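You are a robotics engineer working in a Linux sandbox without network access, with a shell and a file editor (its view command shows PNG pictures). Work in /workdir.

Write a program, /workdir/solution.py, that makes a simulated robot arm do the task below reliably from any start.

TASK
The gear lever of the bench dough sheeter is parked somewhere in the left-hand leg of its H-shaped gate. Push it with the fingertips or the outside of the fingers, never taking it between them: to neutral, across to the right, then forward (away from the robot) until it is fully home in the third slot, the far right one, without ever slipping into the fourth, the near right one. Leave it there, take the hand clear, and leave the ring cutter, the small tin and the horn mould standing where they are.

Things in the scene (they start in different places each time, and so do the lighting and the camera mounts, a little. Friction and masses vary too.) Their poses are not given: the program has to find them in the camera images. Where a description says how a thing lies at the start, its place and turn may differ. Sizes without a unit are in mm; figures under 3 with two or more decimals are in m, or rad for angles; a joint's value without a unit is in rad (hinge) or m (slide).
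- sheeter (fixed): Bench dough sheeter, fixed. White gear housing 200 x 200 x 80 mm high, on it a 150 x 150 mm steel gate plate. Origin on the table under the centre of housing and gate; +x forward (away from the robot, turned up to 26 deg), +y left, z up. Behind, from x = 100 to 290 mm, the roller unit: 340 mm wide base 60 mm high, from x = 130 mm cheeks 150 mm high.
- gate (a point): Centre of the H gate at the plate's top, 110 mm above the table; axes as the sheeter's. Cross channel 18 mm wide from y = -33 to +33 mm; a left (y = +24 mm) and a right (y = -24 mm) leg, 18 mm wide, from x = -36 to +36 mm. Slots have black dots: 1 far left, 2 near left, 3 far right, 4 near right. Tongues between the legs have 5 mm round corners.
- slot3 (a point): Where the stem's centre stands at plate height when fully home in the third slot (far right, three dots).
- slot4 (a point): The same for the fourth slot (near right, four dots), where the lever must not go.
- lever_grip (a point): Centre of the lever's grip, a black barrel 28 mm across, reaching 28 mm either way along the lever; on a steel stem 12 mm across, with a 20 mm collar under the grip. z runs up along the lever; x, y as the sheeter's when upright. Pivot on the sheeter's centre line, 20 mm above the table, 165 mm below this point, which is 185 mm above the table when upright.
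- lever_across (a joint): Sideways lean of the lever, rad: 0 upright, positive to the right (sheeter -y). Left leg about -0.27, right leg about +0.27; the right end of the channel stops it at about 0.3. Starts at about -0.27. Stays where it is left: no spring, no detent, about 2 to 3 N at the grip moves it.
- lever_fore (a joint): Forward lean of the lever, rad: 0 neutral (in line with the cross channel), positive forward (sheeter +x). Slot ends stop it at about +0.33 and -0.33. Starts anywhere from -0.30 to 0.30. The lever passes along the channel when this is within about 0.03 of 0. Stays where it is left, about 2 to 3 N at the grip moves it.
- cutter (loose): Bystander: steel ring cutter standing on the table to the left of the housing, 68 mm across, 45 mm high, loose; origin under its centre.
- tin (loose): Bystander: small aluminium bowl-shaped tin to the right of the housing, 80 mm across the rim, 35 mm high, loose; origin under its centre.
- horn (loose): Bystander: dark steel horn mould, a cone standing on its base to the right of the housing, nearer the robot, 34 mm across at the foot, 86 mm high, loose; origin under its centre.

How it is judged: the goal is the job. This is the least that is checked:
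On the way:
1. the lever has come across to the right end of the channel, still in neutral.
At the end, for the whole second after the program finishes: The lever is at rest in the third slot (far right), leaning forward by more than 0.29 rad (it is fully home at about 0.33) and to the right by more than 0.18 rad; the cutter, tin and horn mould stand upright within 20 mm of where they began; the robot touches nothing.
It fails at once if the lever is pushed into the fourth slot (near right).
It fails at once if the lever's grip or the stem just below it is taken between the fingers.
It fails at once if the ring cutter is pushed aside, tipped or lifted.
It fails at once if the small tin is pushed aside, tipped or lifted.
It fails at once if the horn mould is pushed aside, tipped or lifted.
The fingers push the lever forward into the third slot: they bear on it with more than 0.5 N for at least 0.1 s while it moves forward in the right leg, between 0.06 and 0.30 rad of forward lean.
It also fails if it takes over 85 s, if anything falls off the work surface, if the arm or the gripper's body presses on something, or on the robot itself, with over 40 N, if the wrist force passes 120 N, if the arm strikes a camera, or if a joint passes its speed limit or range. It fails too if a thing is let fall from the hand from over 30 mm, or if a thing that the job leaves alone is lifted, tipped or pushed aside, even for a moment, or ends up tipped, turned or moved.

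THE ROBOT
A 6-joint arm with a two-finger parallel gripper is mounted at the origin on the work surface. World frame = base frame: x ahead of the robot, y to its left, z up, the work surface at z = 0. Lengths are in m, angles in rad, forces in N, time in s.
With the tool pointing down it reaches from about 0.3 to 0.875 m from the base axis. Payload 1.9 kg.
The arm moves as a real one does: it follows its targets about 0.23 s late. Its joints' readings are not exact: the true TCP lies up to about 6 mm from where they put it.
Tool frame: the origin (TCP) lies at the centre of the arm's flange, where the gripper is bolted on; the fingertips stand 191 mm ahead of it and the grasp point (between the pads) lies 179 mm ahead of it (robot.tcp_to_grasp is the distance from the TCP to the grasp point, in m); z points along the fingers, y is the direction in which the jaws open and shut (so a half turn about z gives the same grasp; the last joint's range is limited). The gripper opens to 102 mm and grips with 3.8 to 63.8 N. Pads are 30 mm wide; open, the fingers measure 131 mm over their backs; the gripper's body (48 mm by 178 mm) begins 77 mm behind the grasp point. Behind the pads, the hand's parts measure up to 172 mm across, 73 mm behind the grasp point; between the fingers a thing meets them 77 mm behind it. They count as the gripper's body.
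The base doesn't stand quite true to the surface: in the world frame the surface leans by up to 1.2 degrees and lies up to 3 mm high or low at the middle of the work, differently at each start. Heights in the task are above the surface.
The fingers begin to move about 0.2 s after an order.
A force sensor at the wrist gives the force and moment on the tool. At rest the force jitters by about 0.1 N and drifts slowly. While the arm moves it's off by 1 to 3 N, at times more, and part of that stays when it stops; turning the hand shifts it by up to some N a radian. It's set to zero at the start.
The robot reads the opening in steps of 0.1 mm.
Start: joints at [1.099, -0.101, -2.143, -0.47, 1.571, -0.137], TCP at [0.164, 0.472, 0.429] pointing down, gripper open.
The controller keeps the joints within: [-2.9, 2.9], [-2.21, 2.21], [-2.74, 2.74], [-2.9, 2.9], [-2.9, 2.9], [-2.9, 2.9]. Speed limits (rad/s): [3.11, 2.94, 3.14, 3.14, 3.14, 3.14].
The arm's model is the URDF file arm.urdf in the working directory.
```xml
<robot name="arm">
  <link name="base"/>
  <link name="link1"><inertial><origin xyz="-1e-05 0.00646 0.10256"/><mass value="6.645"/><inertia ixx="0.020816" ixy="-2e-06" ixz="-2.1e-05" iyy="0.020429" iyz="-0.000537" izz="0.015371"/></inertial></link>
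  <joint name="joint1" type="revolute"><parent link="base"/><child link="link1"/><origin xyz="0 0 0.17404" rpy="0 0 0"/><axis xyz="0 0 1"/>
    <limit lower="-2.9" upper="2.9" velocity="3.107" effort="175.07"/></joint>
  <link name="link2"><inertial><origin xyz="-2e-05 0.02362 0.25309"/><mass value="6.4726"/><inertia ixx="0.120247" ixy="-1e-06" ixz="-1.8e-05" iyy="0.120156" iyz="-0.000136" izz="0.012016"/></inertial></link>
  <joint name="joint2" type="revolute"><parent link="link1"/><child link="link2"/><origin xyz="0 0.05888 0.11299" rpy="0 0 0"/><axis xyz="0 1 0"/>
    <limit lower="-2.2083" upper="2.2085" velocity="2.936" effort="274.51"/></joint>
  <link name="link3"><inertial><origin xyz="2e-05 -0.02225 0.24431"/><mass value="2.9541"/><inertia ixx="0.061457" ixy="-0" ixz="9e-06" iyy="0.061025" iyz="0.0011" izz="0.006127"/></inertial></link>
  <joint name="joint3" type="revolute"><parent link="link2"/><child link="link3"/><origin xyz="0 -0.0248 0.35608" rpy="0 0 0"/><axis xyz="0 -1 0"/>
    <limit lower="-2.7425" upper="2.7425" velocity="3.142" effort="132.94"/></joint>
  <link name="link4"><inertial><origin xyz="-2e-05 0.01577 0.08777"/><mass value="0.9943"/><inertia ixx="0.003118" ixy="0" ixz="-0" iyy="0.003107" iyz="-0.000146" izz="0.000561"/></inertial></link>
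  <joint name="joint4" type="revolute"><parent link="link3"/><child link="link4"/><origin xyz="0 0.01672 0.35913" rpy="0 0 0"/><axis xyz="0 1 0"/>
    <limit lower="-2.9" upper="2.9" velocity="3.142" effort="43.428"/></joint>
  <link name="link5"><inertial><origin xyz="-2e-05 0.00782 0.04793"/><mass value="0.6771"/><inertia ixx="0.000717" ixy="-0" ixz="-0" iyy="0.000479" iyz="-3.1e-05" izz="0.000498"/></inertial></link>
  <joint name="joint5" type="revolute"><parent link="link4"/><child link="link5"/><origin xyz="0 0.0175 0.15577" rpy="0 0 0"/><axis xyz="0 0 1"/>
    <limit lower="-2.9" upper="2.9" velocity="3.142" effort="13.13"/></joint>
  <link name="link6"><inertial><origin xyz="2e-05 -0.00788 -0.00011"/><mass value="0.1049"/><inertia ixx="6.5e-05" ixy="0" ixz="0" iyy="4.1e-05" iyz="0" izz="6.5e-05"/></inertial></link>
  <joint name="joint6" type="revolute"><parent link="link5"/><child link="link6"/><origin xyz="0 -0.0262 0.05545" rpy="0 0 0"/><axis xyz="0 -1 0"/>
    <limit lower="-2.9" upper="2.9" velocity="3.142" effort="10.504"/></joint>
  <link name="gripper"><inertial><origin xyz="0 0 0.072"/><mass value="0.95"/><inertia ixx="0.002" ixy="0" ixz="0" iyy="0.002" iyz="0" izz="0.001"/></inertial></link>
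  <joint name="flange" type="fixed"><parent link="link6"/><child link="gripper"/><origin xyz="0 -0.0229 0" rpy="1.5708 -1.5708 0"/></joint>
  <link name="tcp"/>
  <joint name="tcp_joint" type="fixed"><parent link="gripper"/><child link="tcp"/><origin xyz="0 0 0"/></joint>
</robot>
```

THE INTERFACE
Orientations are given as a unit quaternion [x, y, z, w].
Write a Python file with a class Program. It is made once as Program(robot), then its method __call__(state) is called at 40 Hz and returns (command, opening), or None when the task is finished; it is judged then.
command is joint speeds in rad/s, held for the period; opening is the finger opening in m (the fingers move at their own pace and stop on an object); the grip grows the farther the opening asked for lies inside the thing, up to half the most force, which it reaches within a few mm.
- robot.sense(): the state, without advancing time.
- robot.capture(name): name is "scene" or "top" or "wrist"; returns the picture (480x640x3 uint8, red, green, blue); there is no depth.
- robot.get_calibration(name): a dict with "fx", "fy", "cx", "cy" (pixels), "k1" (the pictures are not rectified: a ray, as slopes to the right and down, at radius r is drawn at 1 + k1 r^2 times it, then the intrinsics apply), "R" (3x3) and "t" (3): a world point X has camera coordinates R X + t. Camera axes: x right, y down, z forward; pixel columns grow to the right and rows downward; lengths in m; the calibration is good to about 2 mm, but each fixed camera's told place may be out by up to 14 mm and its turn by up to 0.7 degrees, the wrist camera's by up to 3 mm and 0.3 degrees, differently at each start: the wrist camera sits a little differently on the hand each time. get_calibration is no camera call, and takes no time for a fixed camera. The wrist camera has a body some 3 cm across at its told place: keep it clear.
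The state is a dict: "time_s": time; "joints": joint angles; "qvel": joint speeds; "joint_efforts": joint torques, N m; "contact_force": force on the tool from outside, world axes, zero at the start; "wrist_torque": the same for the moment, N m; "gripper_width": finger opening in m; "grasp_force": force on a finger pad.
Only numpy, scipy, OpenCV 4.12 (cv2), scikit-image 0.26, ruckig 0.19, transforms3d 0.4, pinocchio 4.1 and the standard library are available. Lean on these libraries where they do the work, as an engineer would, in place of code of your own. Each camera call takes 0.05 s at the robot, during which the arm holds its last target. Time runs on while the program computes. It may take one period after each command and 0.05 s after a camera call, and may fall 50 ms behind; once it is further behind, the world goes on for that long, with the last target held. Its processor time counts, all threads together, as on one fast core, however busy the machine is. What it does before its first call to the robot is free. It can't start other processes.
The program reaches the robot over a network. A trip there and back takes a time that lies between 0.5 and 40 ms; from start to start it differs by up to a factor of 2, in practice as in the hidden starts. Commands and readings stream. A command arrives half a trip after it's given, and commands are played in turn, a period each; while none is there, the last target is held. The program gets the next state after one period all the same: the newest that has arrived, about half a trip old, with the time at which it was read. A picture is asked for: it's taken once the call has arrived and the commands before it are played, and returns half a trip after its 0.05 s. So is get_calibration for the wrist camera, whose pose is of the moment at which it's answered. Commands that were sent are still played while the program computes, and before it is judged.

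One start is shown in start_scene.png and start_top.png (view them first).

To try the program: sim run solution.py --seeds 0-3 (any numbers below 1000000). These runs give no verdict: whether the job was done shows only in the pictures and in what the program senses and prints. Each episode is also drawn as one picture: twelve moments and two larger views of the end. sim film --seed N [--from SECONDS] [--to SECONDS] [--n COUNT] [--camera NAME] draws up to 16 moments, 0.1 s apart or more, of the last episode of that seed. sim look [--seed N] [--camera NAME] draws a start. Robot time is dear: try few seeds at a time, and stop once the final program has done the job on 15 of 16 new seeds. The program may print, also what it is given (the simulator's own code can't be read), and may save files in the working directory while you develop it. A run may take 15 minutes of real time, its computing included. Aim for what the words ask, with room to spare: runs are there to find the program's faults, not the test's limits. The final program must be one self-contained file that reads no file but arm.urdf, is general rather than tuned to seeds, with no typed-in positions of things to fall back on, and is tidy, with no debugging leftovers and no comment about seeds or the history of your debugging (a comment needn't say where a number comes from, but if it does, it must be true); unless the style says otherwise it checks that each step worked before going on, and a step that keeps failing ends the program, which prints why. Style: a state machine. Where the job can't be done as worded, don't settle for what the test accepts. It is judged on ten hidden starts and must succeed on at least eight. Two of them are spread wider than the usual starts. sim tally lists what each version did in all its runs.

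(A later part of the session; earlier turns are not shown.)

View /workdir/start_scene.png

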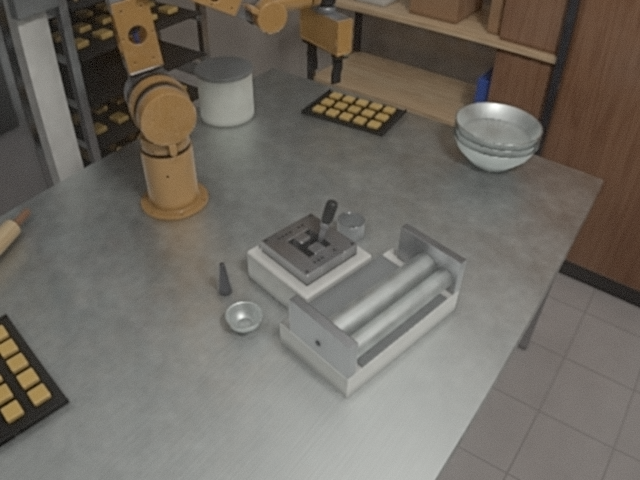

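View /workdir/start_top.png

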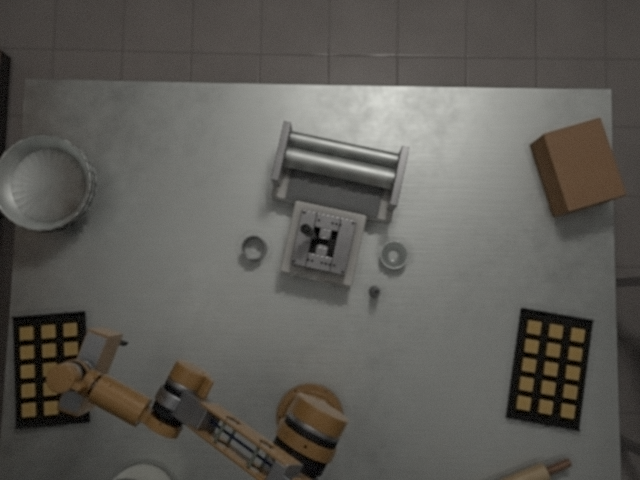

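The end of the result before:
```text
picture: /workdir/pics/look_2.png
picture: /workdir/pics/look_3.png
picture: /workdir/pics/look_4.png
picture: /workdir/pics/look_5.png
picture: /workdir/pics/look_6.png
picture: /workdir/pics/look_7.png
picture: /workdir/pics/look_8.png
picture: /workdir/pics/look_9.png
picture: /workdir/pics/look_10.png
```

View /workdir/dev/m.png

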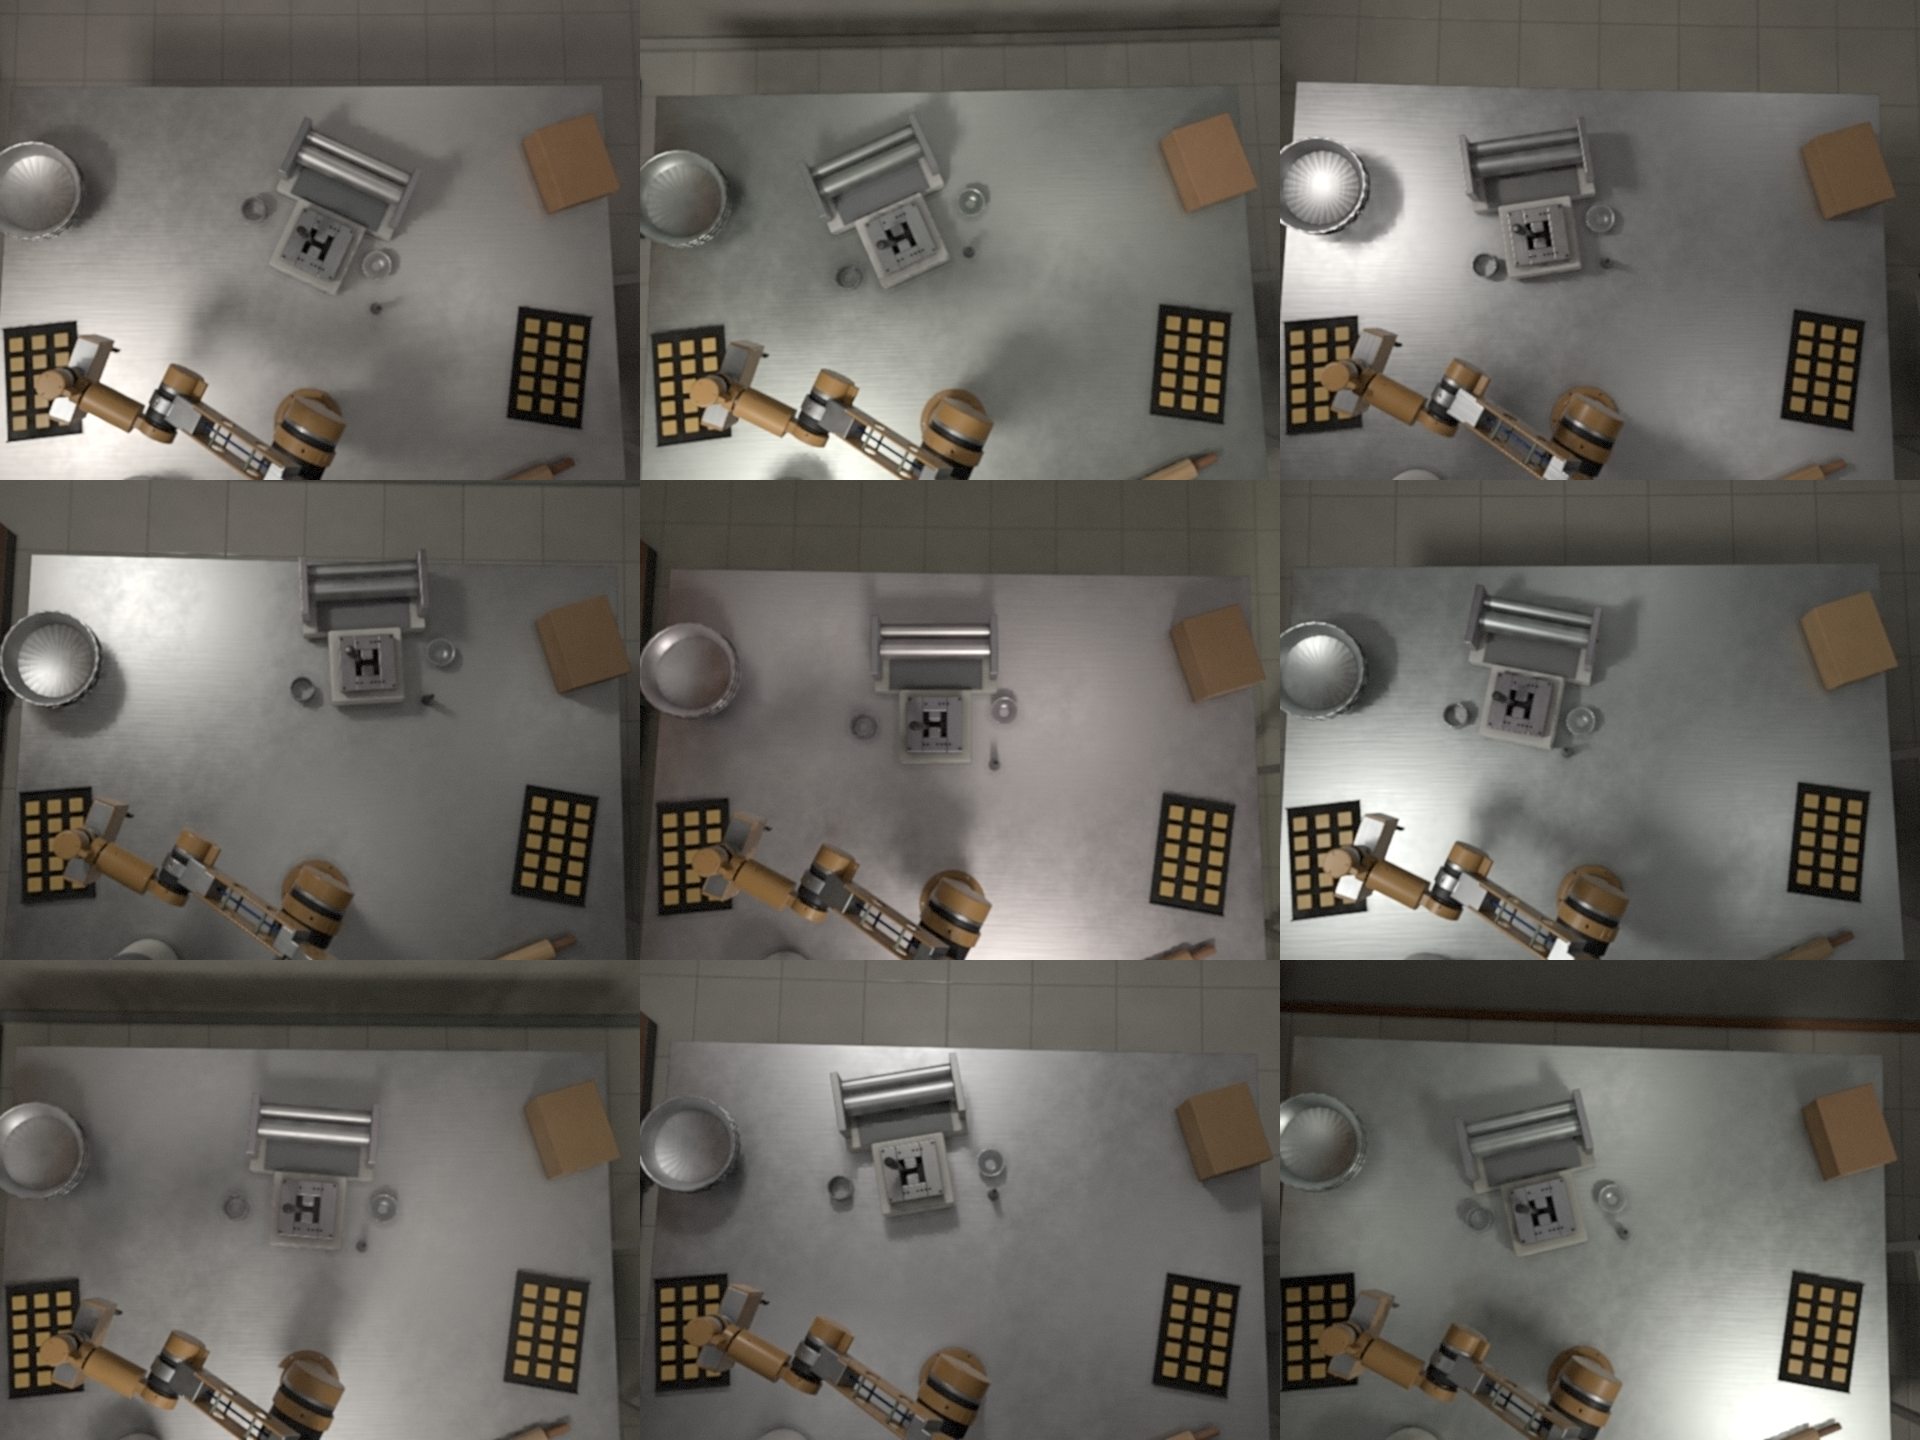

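```bash
cd /workdir; cat > dev/base.py <<'E'
import numpy as np, cv2, pickle, pinocchio as pin, time
from scipy.spatial.transform import Rotation
DT=0.025
def rot_z(a):
    c,s=np.cos(a),np.sin(a); return np.array([[c,-s,0],[s,c,0],[0,0,1.]])
def project(c,X):
    P=X@c['R'].T+c['t']; s=P[...,:2]/P[...,2:]
    s=s*(1+c['k1']*(s**2).sum(-1,keepdims=True))
    return s*[c['fx'],c['fy']]+[c['cx'],c['cy']]
def coarse(im,c):
    g=cv2.cvtColor(im,cv2.COLOR_RGB2GRAY).astype(np.float32)
    step=0.0025
    xs=np.arange(0.15,0.95,step); ys=np.arange(-0.5,0.5,step)
    X,Y=np.meshgrid(xs,ys,indexing='ij')
    uv=project(c,np.stack([X,Y,0*X+0.11],-1)).astype(np.float32)
    o=np.log(cv2.remap(g,uv[...,0],uv[...,1],cv2.INTER_LINEAR,borderMode=cv2.BORDER_REPLICATE)+8)
    n=22; a=np.arange(-n*3-1,n*3+2)*step/3
    U,V=np.meshgrid(a,a,indexing='ij')
    res=[]
    for yaw in np.radians(np.arange(-40,41,4)):
        x=np.abs(np.cos(yaw)*U+np.sin(yaw)*V); y=np.abs(-np.sin(yaw)*U+np.cos(yaw)*V)
        t=1-(((x<.009)&(y<.033))|((x<.036)&(y>.015)&(y<.033))).astype(np.float32)
        t=cv2.GaussianBlur(cv2.resize(t,(2*n+1,2*n+1),interpolation=cv2.INTER_AREA),(0,0),0.8)
        r=cv2.matchTemplate(o,t,cv2.TM_CCOEFF_NORMED)
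        _,m,_,l=cv2.minMaxLoc(r); r2=r.copy(); cv2.circle(r2,l,20,-1,-1)
        res.append((m,xs[l[1]+n],ys[l[0]+n],yaw,r2.max()))
    return max(res)[:4]+(max(r[4] for r in res),)
class Base:
    def __init__(s, robot):
        s.r=robot
        s.m=pin.buildModelFromUrdf('arm.urdf'); s.d=s.m.createData(); s.f=s.m.getFrameId('tcp')
        s.g=None; s.open=0.0
    def fk(s,q):
        pin.framesForwardKinematics(s.m,s.d,q); T=s.d.oMf[s.f]; return T.translation+0.191*T.rotation[:,2],T.rotation.copy()
    def ik(s,p,R,q):
        q=q.copy(); p=p-0.191*R[:,2]
        for i in range(30):
            pin.framesForwardKinematics(s.m,s.d,q); T=s.d.oMf[s.f]
            e=np.r_[p-T.translation,pin.log3(R@T.rotation.T)]
            if np.abs(e).max()<1e-6: break
            J=pin.computeFrameJacobian(s.m,s.d,q,s.f,pin.LOCAL_WORLD_ALIGNED)
            dq=np.linalg.solve(J,e); q+=dq*min(1,0.4/np.abs(dq).max())
        return q
    def down(s,h): return rot_z(h)@np.diag([1.,-1,-1])
    def goto(s,p,h,v=1.0):
        q=s.q.copy(); q[0]=np.arctan2(p[1],p[0]); q[5]=q[0]-h
        q1=s.ik(np.array(p),s.down(h),q); q0=s.q.copy()
        n=int(max(0.6,1.875*np.abs(q1-q0).max()/v)/DT)
        for i in range(1,n+1):
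            u=i/n; qn=q0+(q1-q0)*u**3*(10-15*u+6*u*u); yield (qn-s.q)/DT; s.q=qn
    def wait(s,t):
        for i in range(int(t/DT)): yield np.zeros(6)
    def __call__(s,st):
        s.st=st
        if s.g is None: s.q=np.array(st['joints']); s.g=s.run()
        v=next(s.g,None)
        return None if v is None else (v,s.open)
E
cat dev/base.py > dev/p1.py; cat >> dev/p1.py <<'E'
class Program(Base):
    def run(s):
        np.set_printoptions(precision=4,suppress=True)
        c=s.r.get_calibration('top'); im=s.r.capture('top')
        r=coarse(im,c); print(r); _,x,y,yaw,_=r
        o=[('top',im,c,s.st,r)]
        G=np.array([x,y,0])
        for off,h in [((-.06,0,.28),0),((-.04,0.03,.25),0),((0,0.09,.25),0),((0,0.09,.25),-np.pi/2),((-0.07,0.044,.25),-np.pi/2),((-0.07,-0.044,.25),np.pi/2)]:
            yield from s.goto(G+rot_z(yaw)@off,yaw+h,1.5)
            for k in range(3):
                yield from s.wait(.25); print(s.st['time_s'],(s.st['joints']-s.q)*1000,s.st['contact_force'],s.st['gripper_width'])
            im=s.r.capture('wrist'); c=s.r.get_calibration('wrist'); o.append(('wrist',im,c,s.st,r))
            o.append(('scene',s.r.capture('scene'),s.r.get_calibration('scene'),s.st,r))
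        pickle.dump(o,open('dev/v_%d_%d.pkl'%(x*1000,y*1000),'wb'))
E
cd dev; python3 -c "
from base import *
import glob
c=pickle.load(open(glob.glob('start_*.pkl')[0],'rb'))['top'][1]
for i in range(2,11):
    t=time.time();print(np.round(coarse(cv2.imread(f'../pics/look_{i}.png')[...,::-1].copy(),c),3),time.time()-t)
"; cd ..; sim run dev/p1.py --seeds 2; ls dev
```

```text
[ 0.854  0.485 -0.027 -0.419  0.59 ] 0.049813032150268555
[0.87  0.505 0.125 0.419 0.629] 0.045215606689453125
[0.835 0.51  0.13  0.14  0.553] 0.04558253288269043
[ 0.868  0.65  -0.16   0.07   0.539] 0.04451727867126465
[0.853 0.485 0.033 0.    0.652] 0.04407501220703125
[ 0.857  0.543  0.178 -0.209  0.582] 0.044800758361816406
[ 0.867  0.473  0.    -0.07   0.615] 0.04470372200012207
[0.845 0.575 0.095 0.14  0.639] 0.045049190521240234
[0.87  0.468 0.118 0.209 0.497] 0.04415702819824219
seed 2: ran (15.61 s)
  peaks (forces smoothed over 0.04 s; joint_speed as a share of its limit): {'wrist_N': 1.73, 'joint_speed': 0.47}
  printed:
    (0.8483614921569824, np.float64(0.5150000000000003), np.float64(0.13750000000000062), np.float64(0.20943951023931956), np.float32(0.54812396))
    1.5083 [ 9.0611  1.1699 -0.0403 -2.8458  0.0016 -0.7877] [-0.7078 -0.8811 -0.3051] 0.000444
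    1.7583 [ 3.6477  0.4197  0.5733 -0.9486  0.0015 -0.1353] [-0.7285 -0.7896 -0.1802] 0.000444
    2.0083 [ 1.0354  0.0917  0.7388 -0.6702  0.003  -0.0375] [-1.0205 -0.397  -0.1769] 0.000444
    2.95 [-2.4949 -4.2825  1.2508  5.2255  0.0146 -3.3871] [-0.9213 -0.7557 -0.0051] 0.000444
    3.2 [-0.9179 -1.6812  0.9801  0.1285  0.01   -0.3999] [-0.9039 -0.8424  0.1088] 0.000444
    3.45 [-0.284  -0.4096  0.8354 -0.5174  0.0112 -0.0447] [-0.8306 -0.7748  0.0855] 0.000444
    4.3917 [-4.4376 -5.8501 -6.1451 -0.1434  0.0235 -5.99  ] [-1.1016 -0.6376 -0.0509] 0.000444
    4.6417 [-1.6394 -2.2344 -0.3829 -0.5503  0.0089 -0.7256] [-0.801  -0.6855  0.2526] 0.000444
    4.8917 [-0.494  -0.5311  0.539  -0.5529  0.0125 -0.0755] [-0.7151 -0.8464 -0.0029] 0.000444
    7.2083 [-0.0141 -0.0307  0.7994 -0.5604  0.0019 -5.8657] [-2.0147  0.2687  0.1155] 0.000444
    7.4583 [-0.0151 -0.0394  0.8031 -0.7866  0.0075 -0.6896] [-2.0534  0.3777  0.0542] 0.000444
    7.7083 [-0.0113 -0.0384  0.8013 -0.7986  0.004  -0.0709] [-2.1956  0.3196 -0.0107] 0.000444
    8.6583 [ 4.4133  9.3354 11.534  -2.8643  0.0002  4.7592] [-1.7148  0.3126 -0.1712] 0.000444
    8.9083 [ 1.278   3.5185  2.6757 -1.0663 -0.0016  0.6302] [-1.8207  0.4095  0.0713] 0.000444
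    9.1583 [ 0.3533  0.7977  1.2353 -0.7418  0.0057  0.0717] [-1.7193  0.273  -0.0898] 0.000444
    13.6833 [ 0.1307 -0.0076  0.8187 -0.6075  0.0109  1.5189] [ 0.1235  0.6321 -0.0261] 0.000444
    13.9333 [ 0.0268 -0.011   0.8061 -0.5976  0.0088  0.1464] [ 0.2593  0.5772 -0.1378] 0.000444
    14.1833 [ 0.0038 -0.0263  0.8111 -0.6047  0.0123 -0.0086] [ 0.1531  0.6398 -0.1203] 0.000444
seed 2 drawn, picture: /workdir/pics/film_2_2.png
1 run
base.py
m.png
p0.py
p1.py
start_112670368.pkl
v_515_137.pkl
```

```bash
cd /workdir/dev; python3 -c "
import pickle,cv2,numpy as np
o=pickle.load(open('v_515_137.pkl','rb'))
ims=[a[1][...,::-1] for a in o if a[0]=='wrist']
cv2.imwrite('m.png',np.vstack([np.hstack(ims[i:i+3]) for i in (0,3)]))
cv2.imwrite('m1.png',cv2.resize(ims[1][60:400,120:500],None,fx=3,fy=3,interpolation=cv2.INTER_CUBIC))
ims=[cv2.resize(a[1][40:280,260:500,::-1],None,fx=2.5,fy=2.5,interpolation=cv2.INTER_CUBIC) for a in o if a[0]=='scene']
cv2.imwrite('m2.png',np.vstack([np.hstack(ims[i:i+3]) for i in (0,3)]))"
```

View /workdir/dev/m.png

View /workdir/dev/m1.png

View /workdir/dev/m2.png

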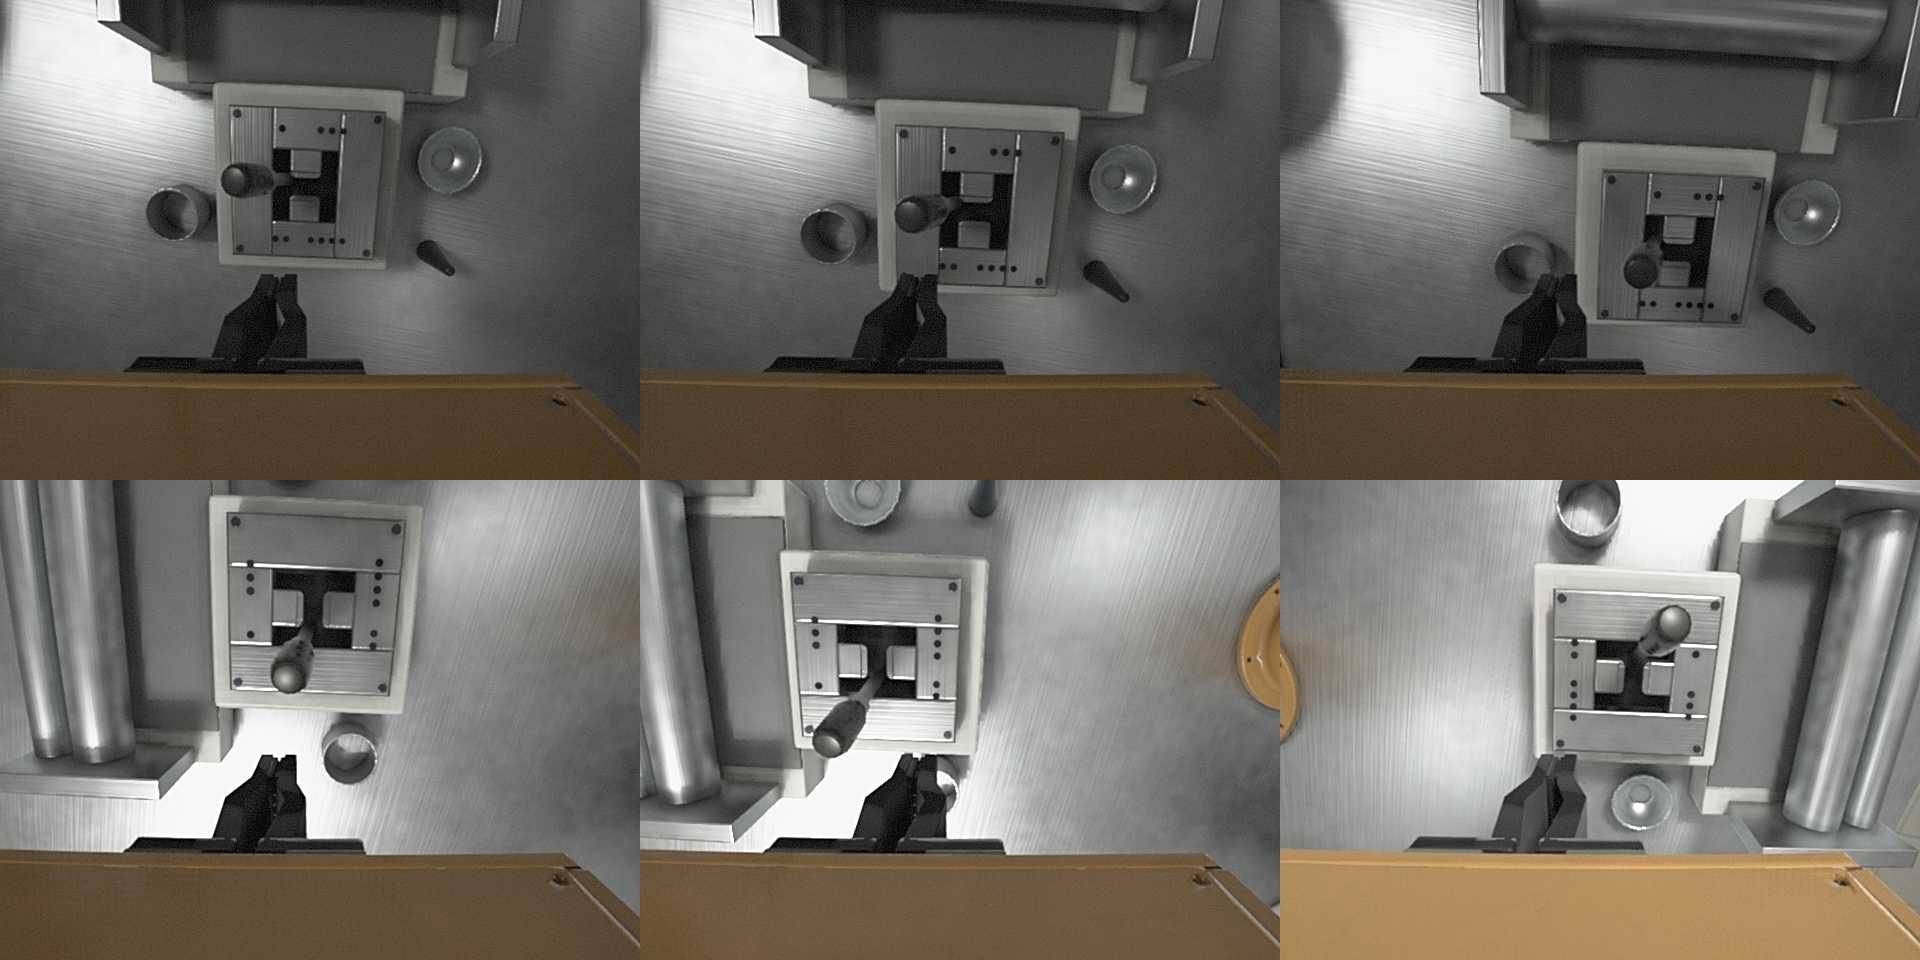

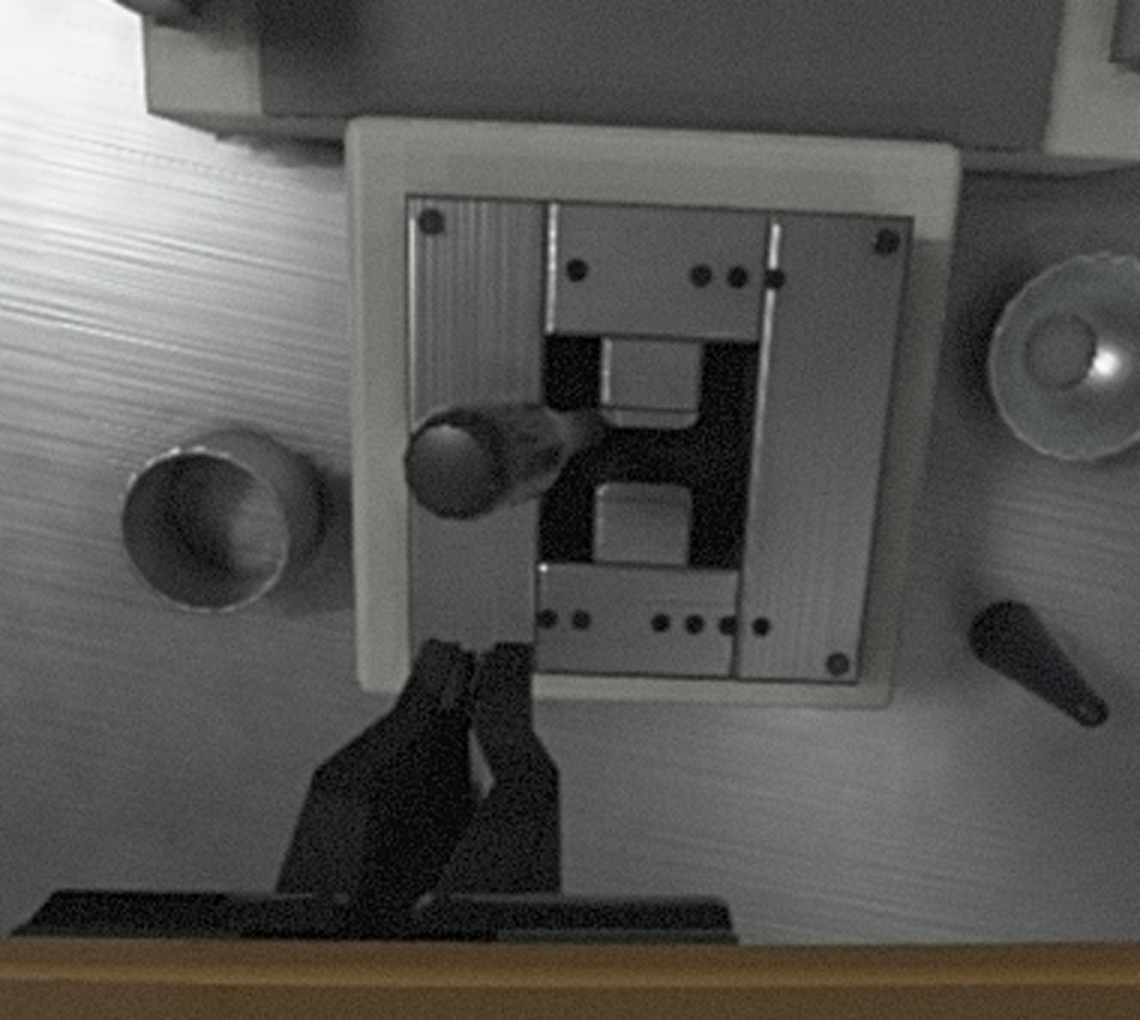

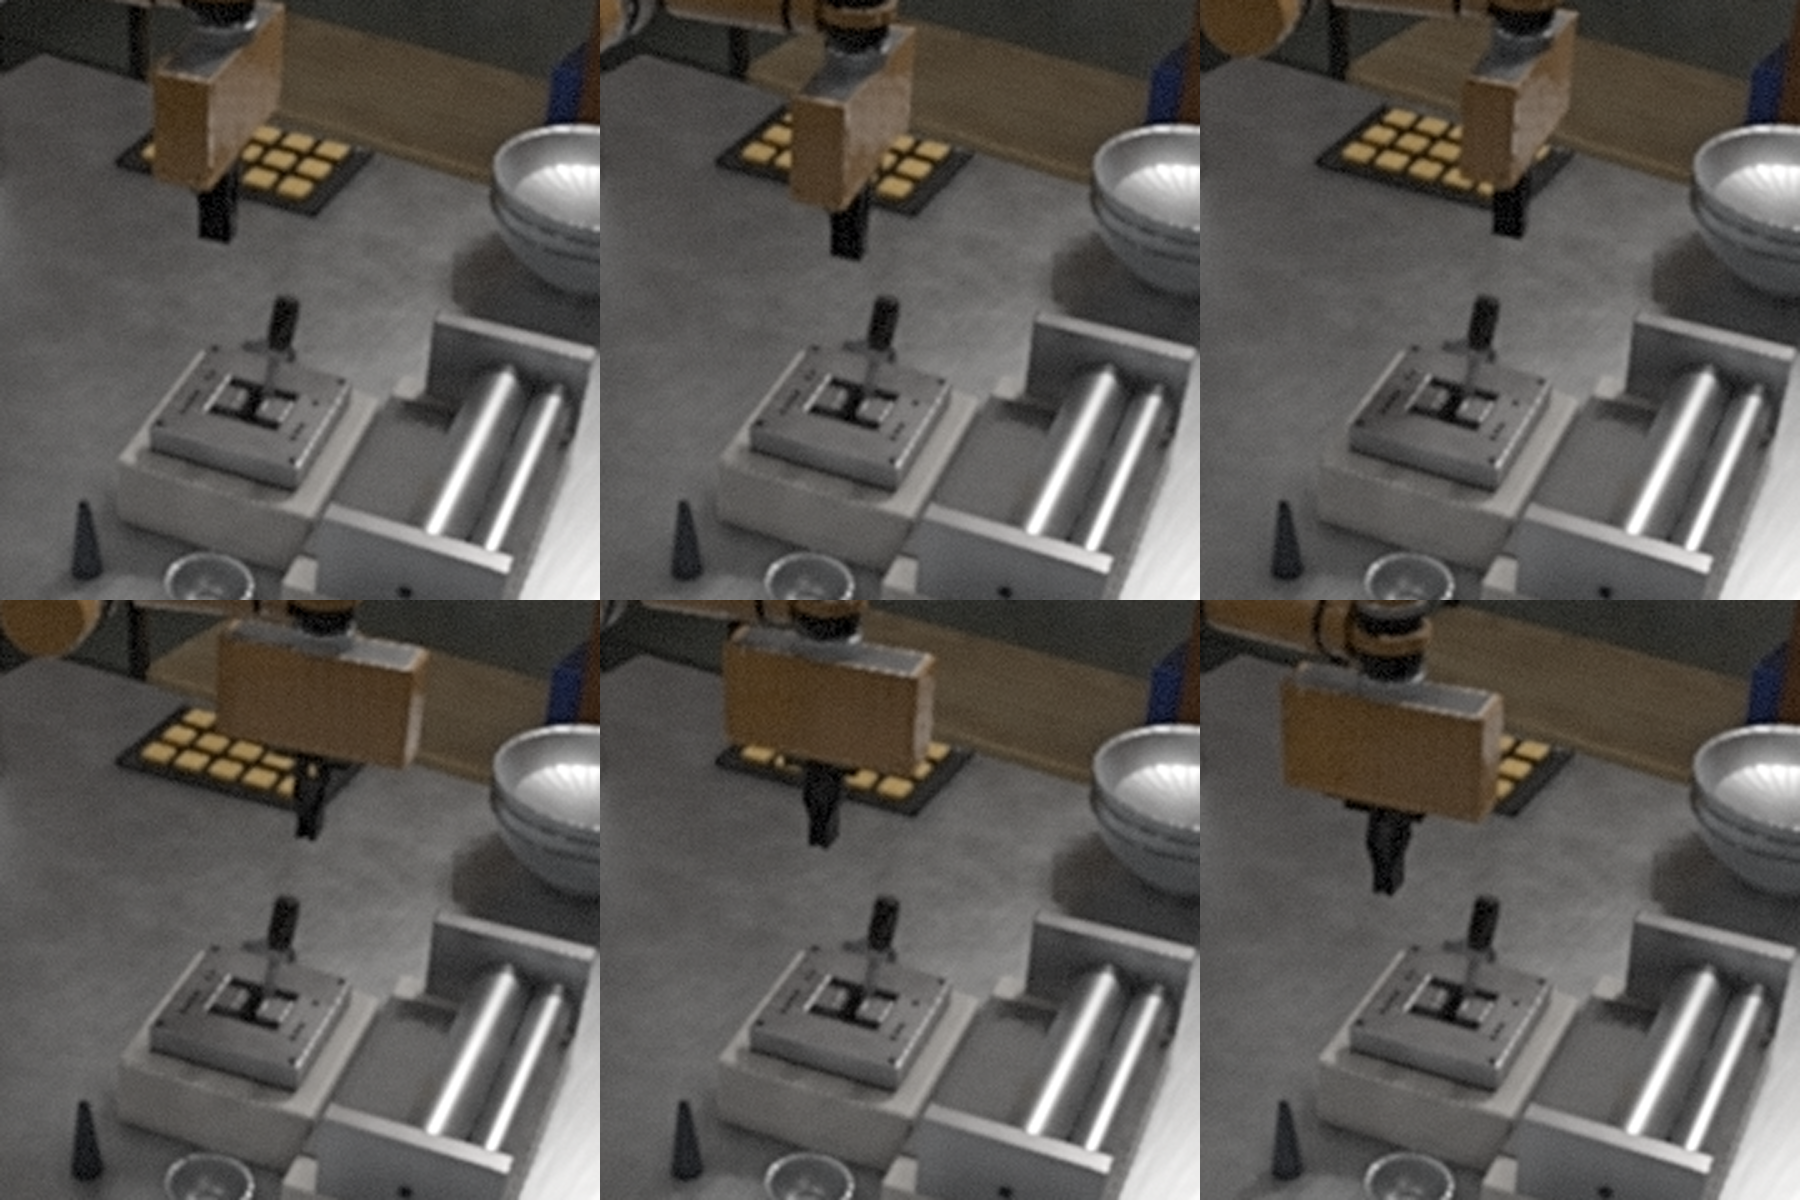

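```bash
cd /workdir/dev; cat > a1.py <<'E'
from base import *
np.set_printoptions(precision=4,suppress=True,linewidth=150)
o=pickle.load(open('v_515_137.pkl','rb')); b=Base(None)
W=[a for a in o if a[0]=='wrist']
_,x,y,yaw,_=o[0][4]
ims=[]
for _,im,c,st,r in W:
    p,R=b.fk(st['joints']); p=p-0.191*R[:,2]
    Ct=R.T@(-c['R'].T@c['t']-p); Rt=R.T@c['R'].T
    print(Ct,Rotation.from_matrix(Rt).as_rotvec(),c['fx'],c['k1'])
    a=(np.arange(600)-300)*-0.0003
    X,Y=np.meshgrid(a,a,indexing='ij')
    P=np.stack([X,Y,0*X+.11],-1)@rot_z(0.165).T+[x,y,0]
    uv=project(c,P).astype(np.float32); ims.append(cv2.remap(im[...,::-1],uv[...,0],uv[...,1],cv2.INTER_CUBIC))
cv2.imwrite('m.png',np.vstack([np.hstack(ims[i:i+3]) for i in (0,3)]))
# finger on tool plane x=0.015
ims=[]
for k in (3,5):
    _,im,c,st,r=W[k]; p,R=b.fk(st['joints'])
    Z,Y=np.meshgrid(0.01-np.arange(900)*1e-4,(np.arange(800)-400)*1e-4,indexing='ij')
    P=np.stack([0*Z+.015,Y,Z],-1)@R.T+p
    uv=project(c,P).astype(np.float32); i=cv2.remap(im[...,::-1],uv[...,0],uv[...,1],cv2.INTER_CUBIC)
    i=(255*(i/255.)**.5).astype(np.uint8); i[::100]=(0,0,255); i[:,::100]=(0,0,255); ims.append(i)
cv2.imwrite('m1.png',np.hstack(ims))
E
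python3 a1.py
```

View /workdir/dev/m.png

View /workdir/dev/m1.png

```text
Error:   File arm.urdf does not exist
         at line 58 in /project/urdfdom/urdf_parser/src/model.cpp
Traceback (most recent call last):
  File "/workdir/dev/a1.py", line 3, in <module>
    o=pickle.load(open('v_515_137.pkl','rb')); b=Base(None)
                                                 ~~~~^^^^^^
  File "/workdir/dev/base.py", line 31, in __init__
    s.m=pin.buildModelFromUrdf('arm.urdf'); s.d=s.m.createData(); s.f=s.m.getFrameId('tcp')
        ~~~~~~~~~~~~~~~~~~~~~~^^^^^^^^^^^^
ValueError: The file arm.urdf does not contain a valid URDF model.
```

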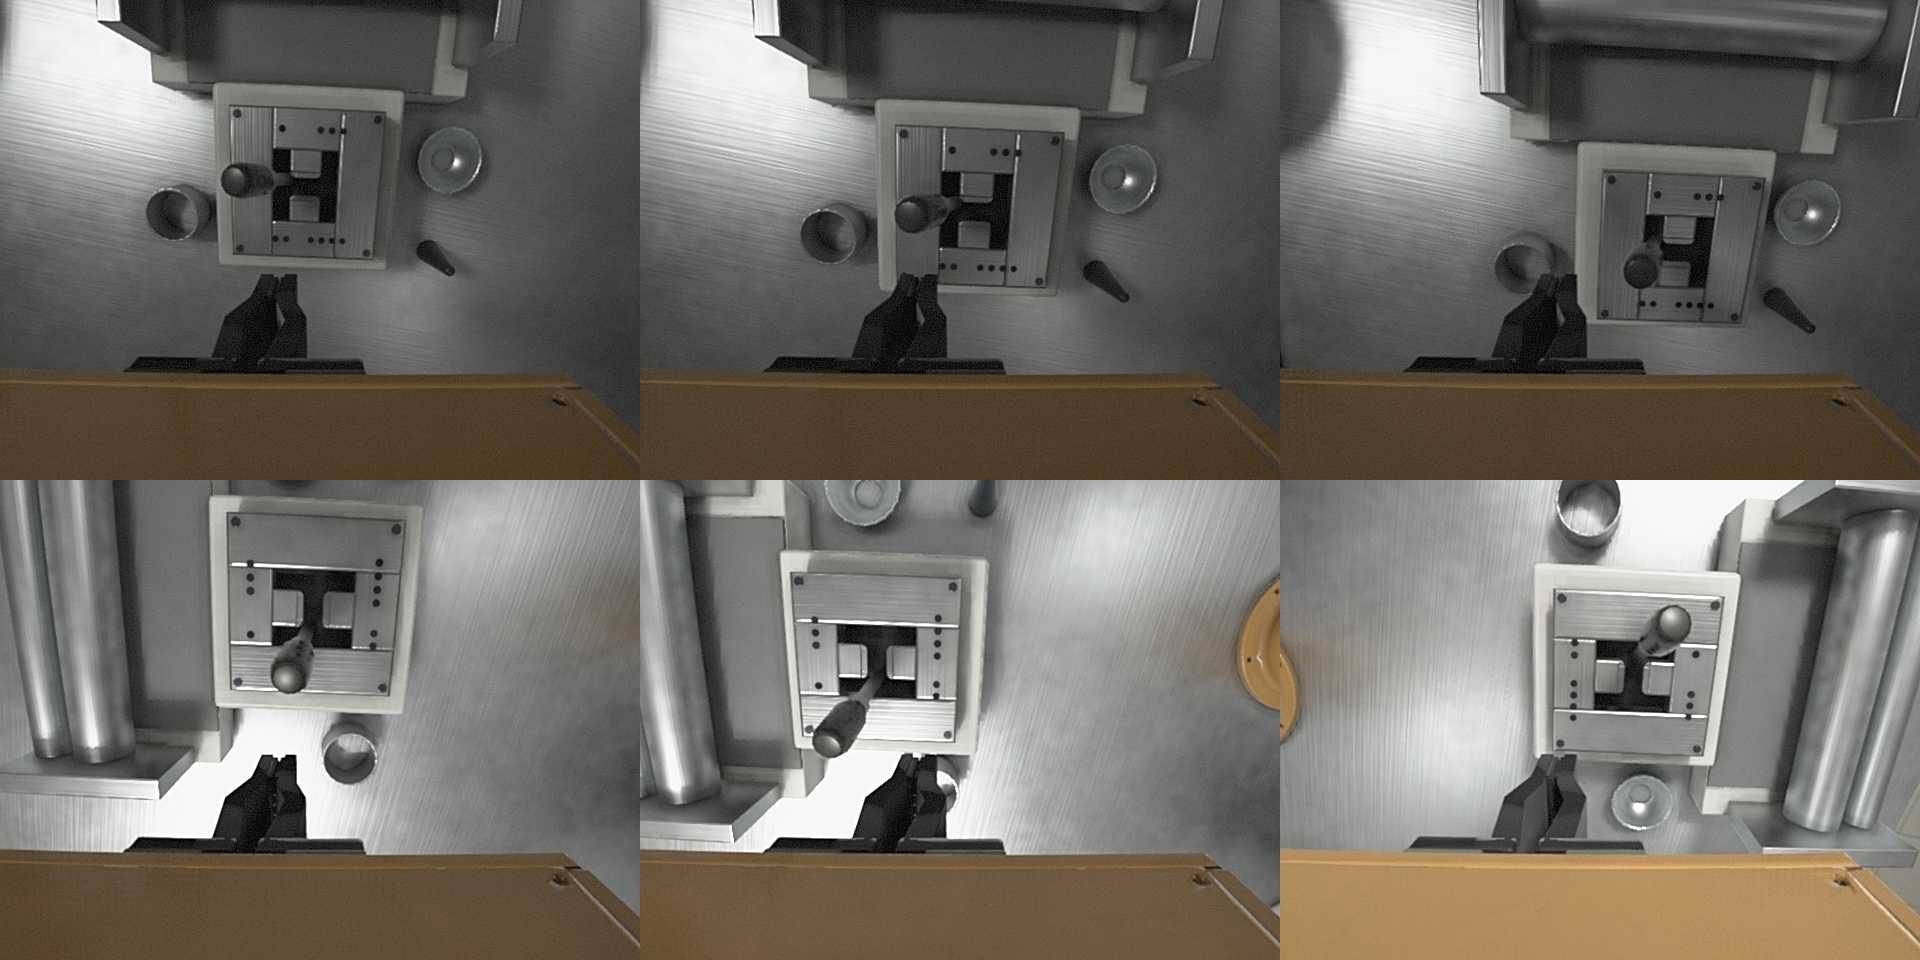

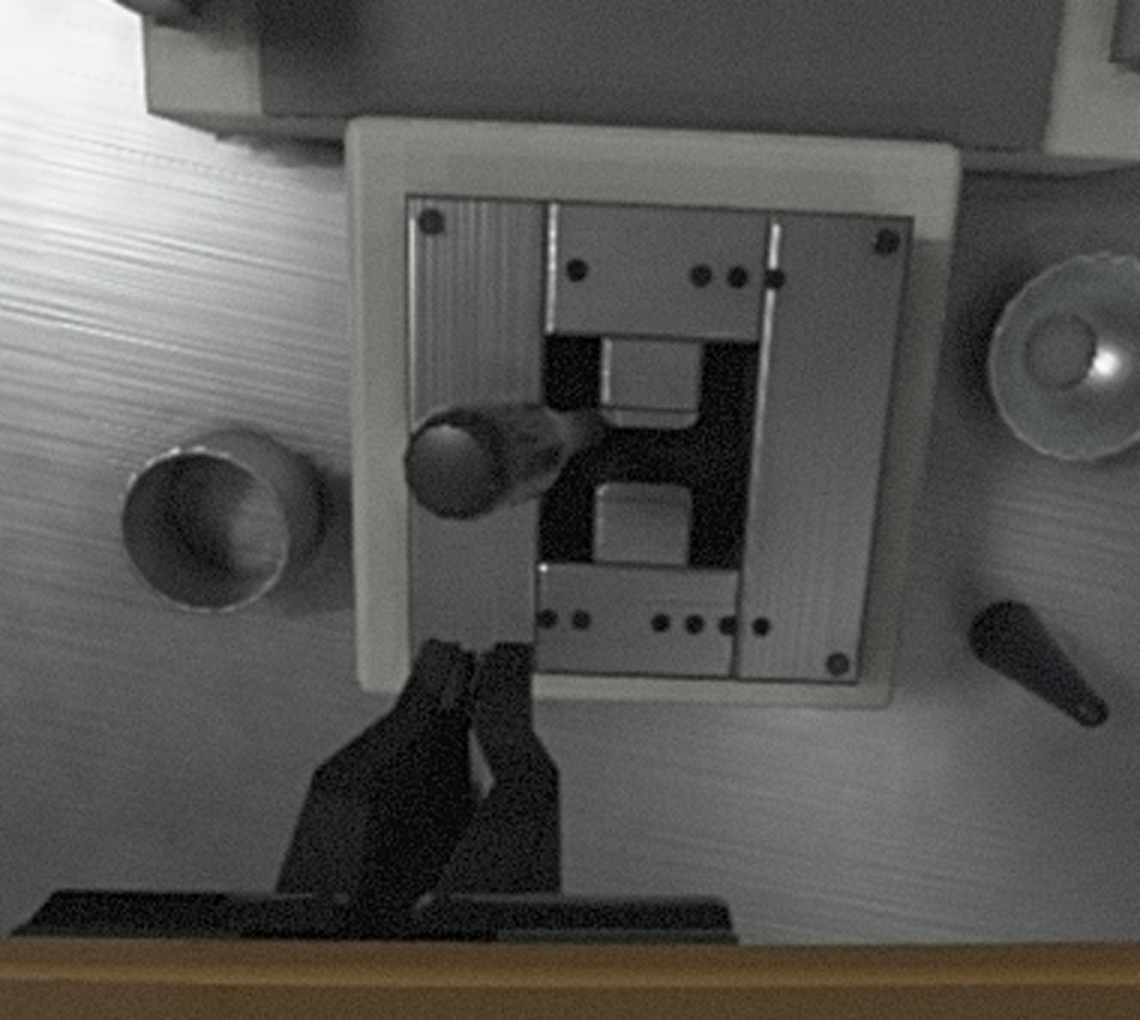

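```bash
cd /workdir/dev; cp ../arm.urdf .; python3 a1.py
```

View /workdir/dev/m.png

View /workdir/dev/m1.png

```text
[0.0784 0.023  0.0194] [-0.2142 -0.2139  1.5604] 336.13284847339634 -0.03839702936325396
[0.0784 0.0227 0.0195] [-0.2143 -0.214   1.5599] 336.13284847339634 -0.03839702936325396
[0.0785 0.0227 0.0195] [-0.2143 -0.2139  1.5599] 336.13284847339634 -0.03839702936325396
[0.0784 0.0228 0.0194] [-0.2142 -0.2139  1.5601] 336.13284847339634 -0.03839702936325396
[0.0785 0.0228 0.0194] [-0.2142 -0.214   1.5601] 336.13284847339634 -0.03839702936325396
[0.0784 0.0228 0.0194] [-0.2142 -0.2139  1.56  ] 336.13284847339634 -0.03839702936325396
```

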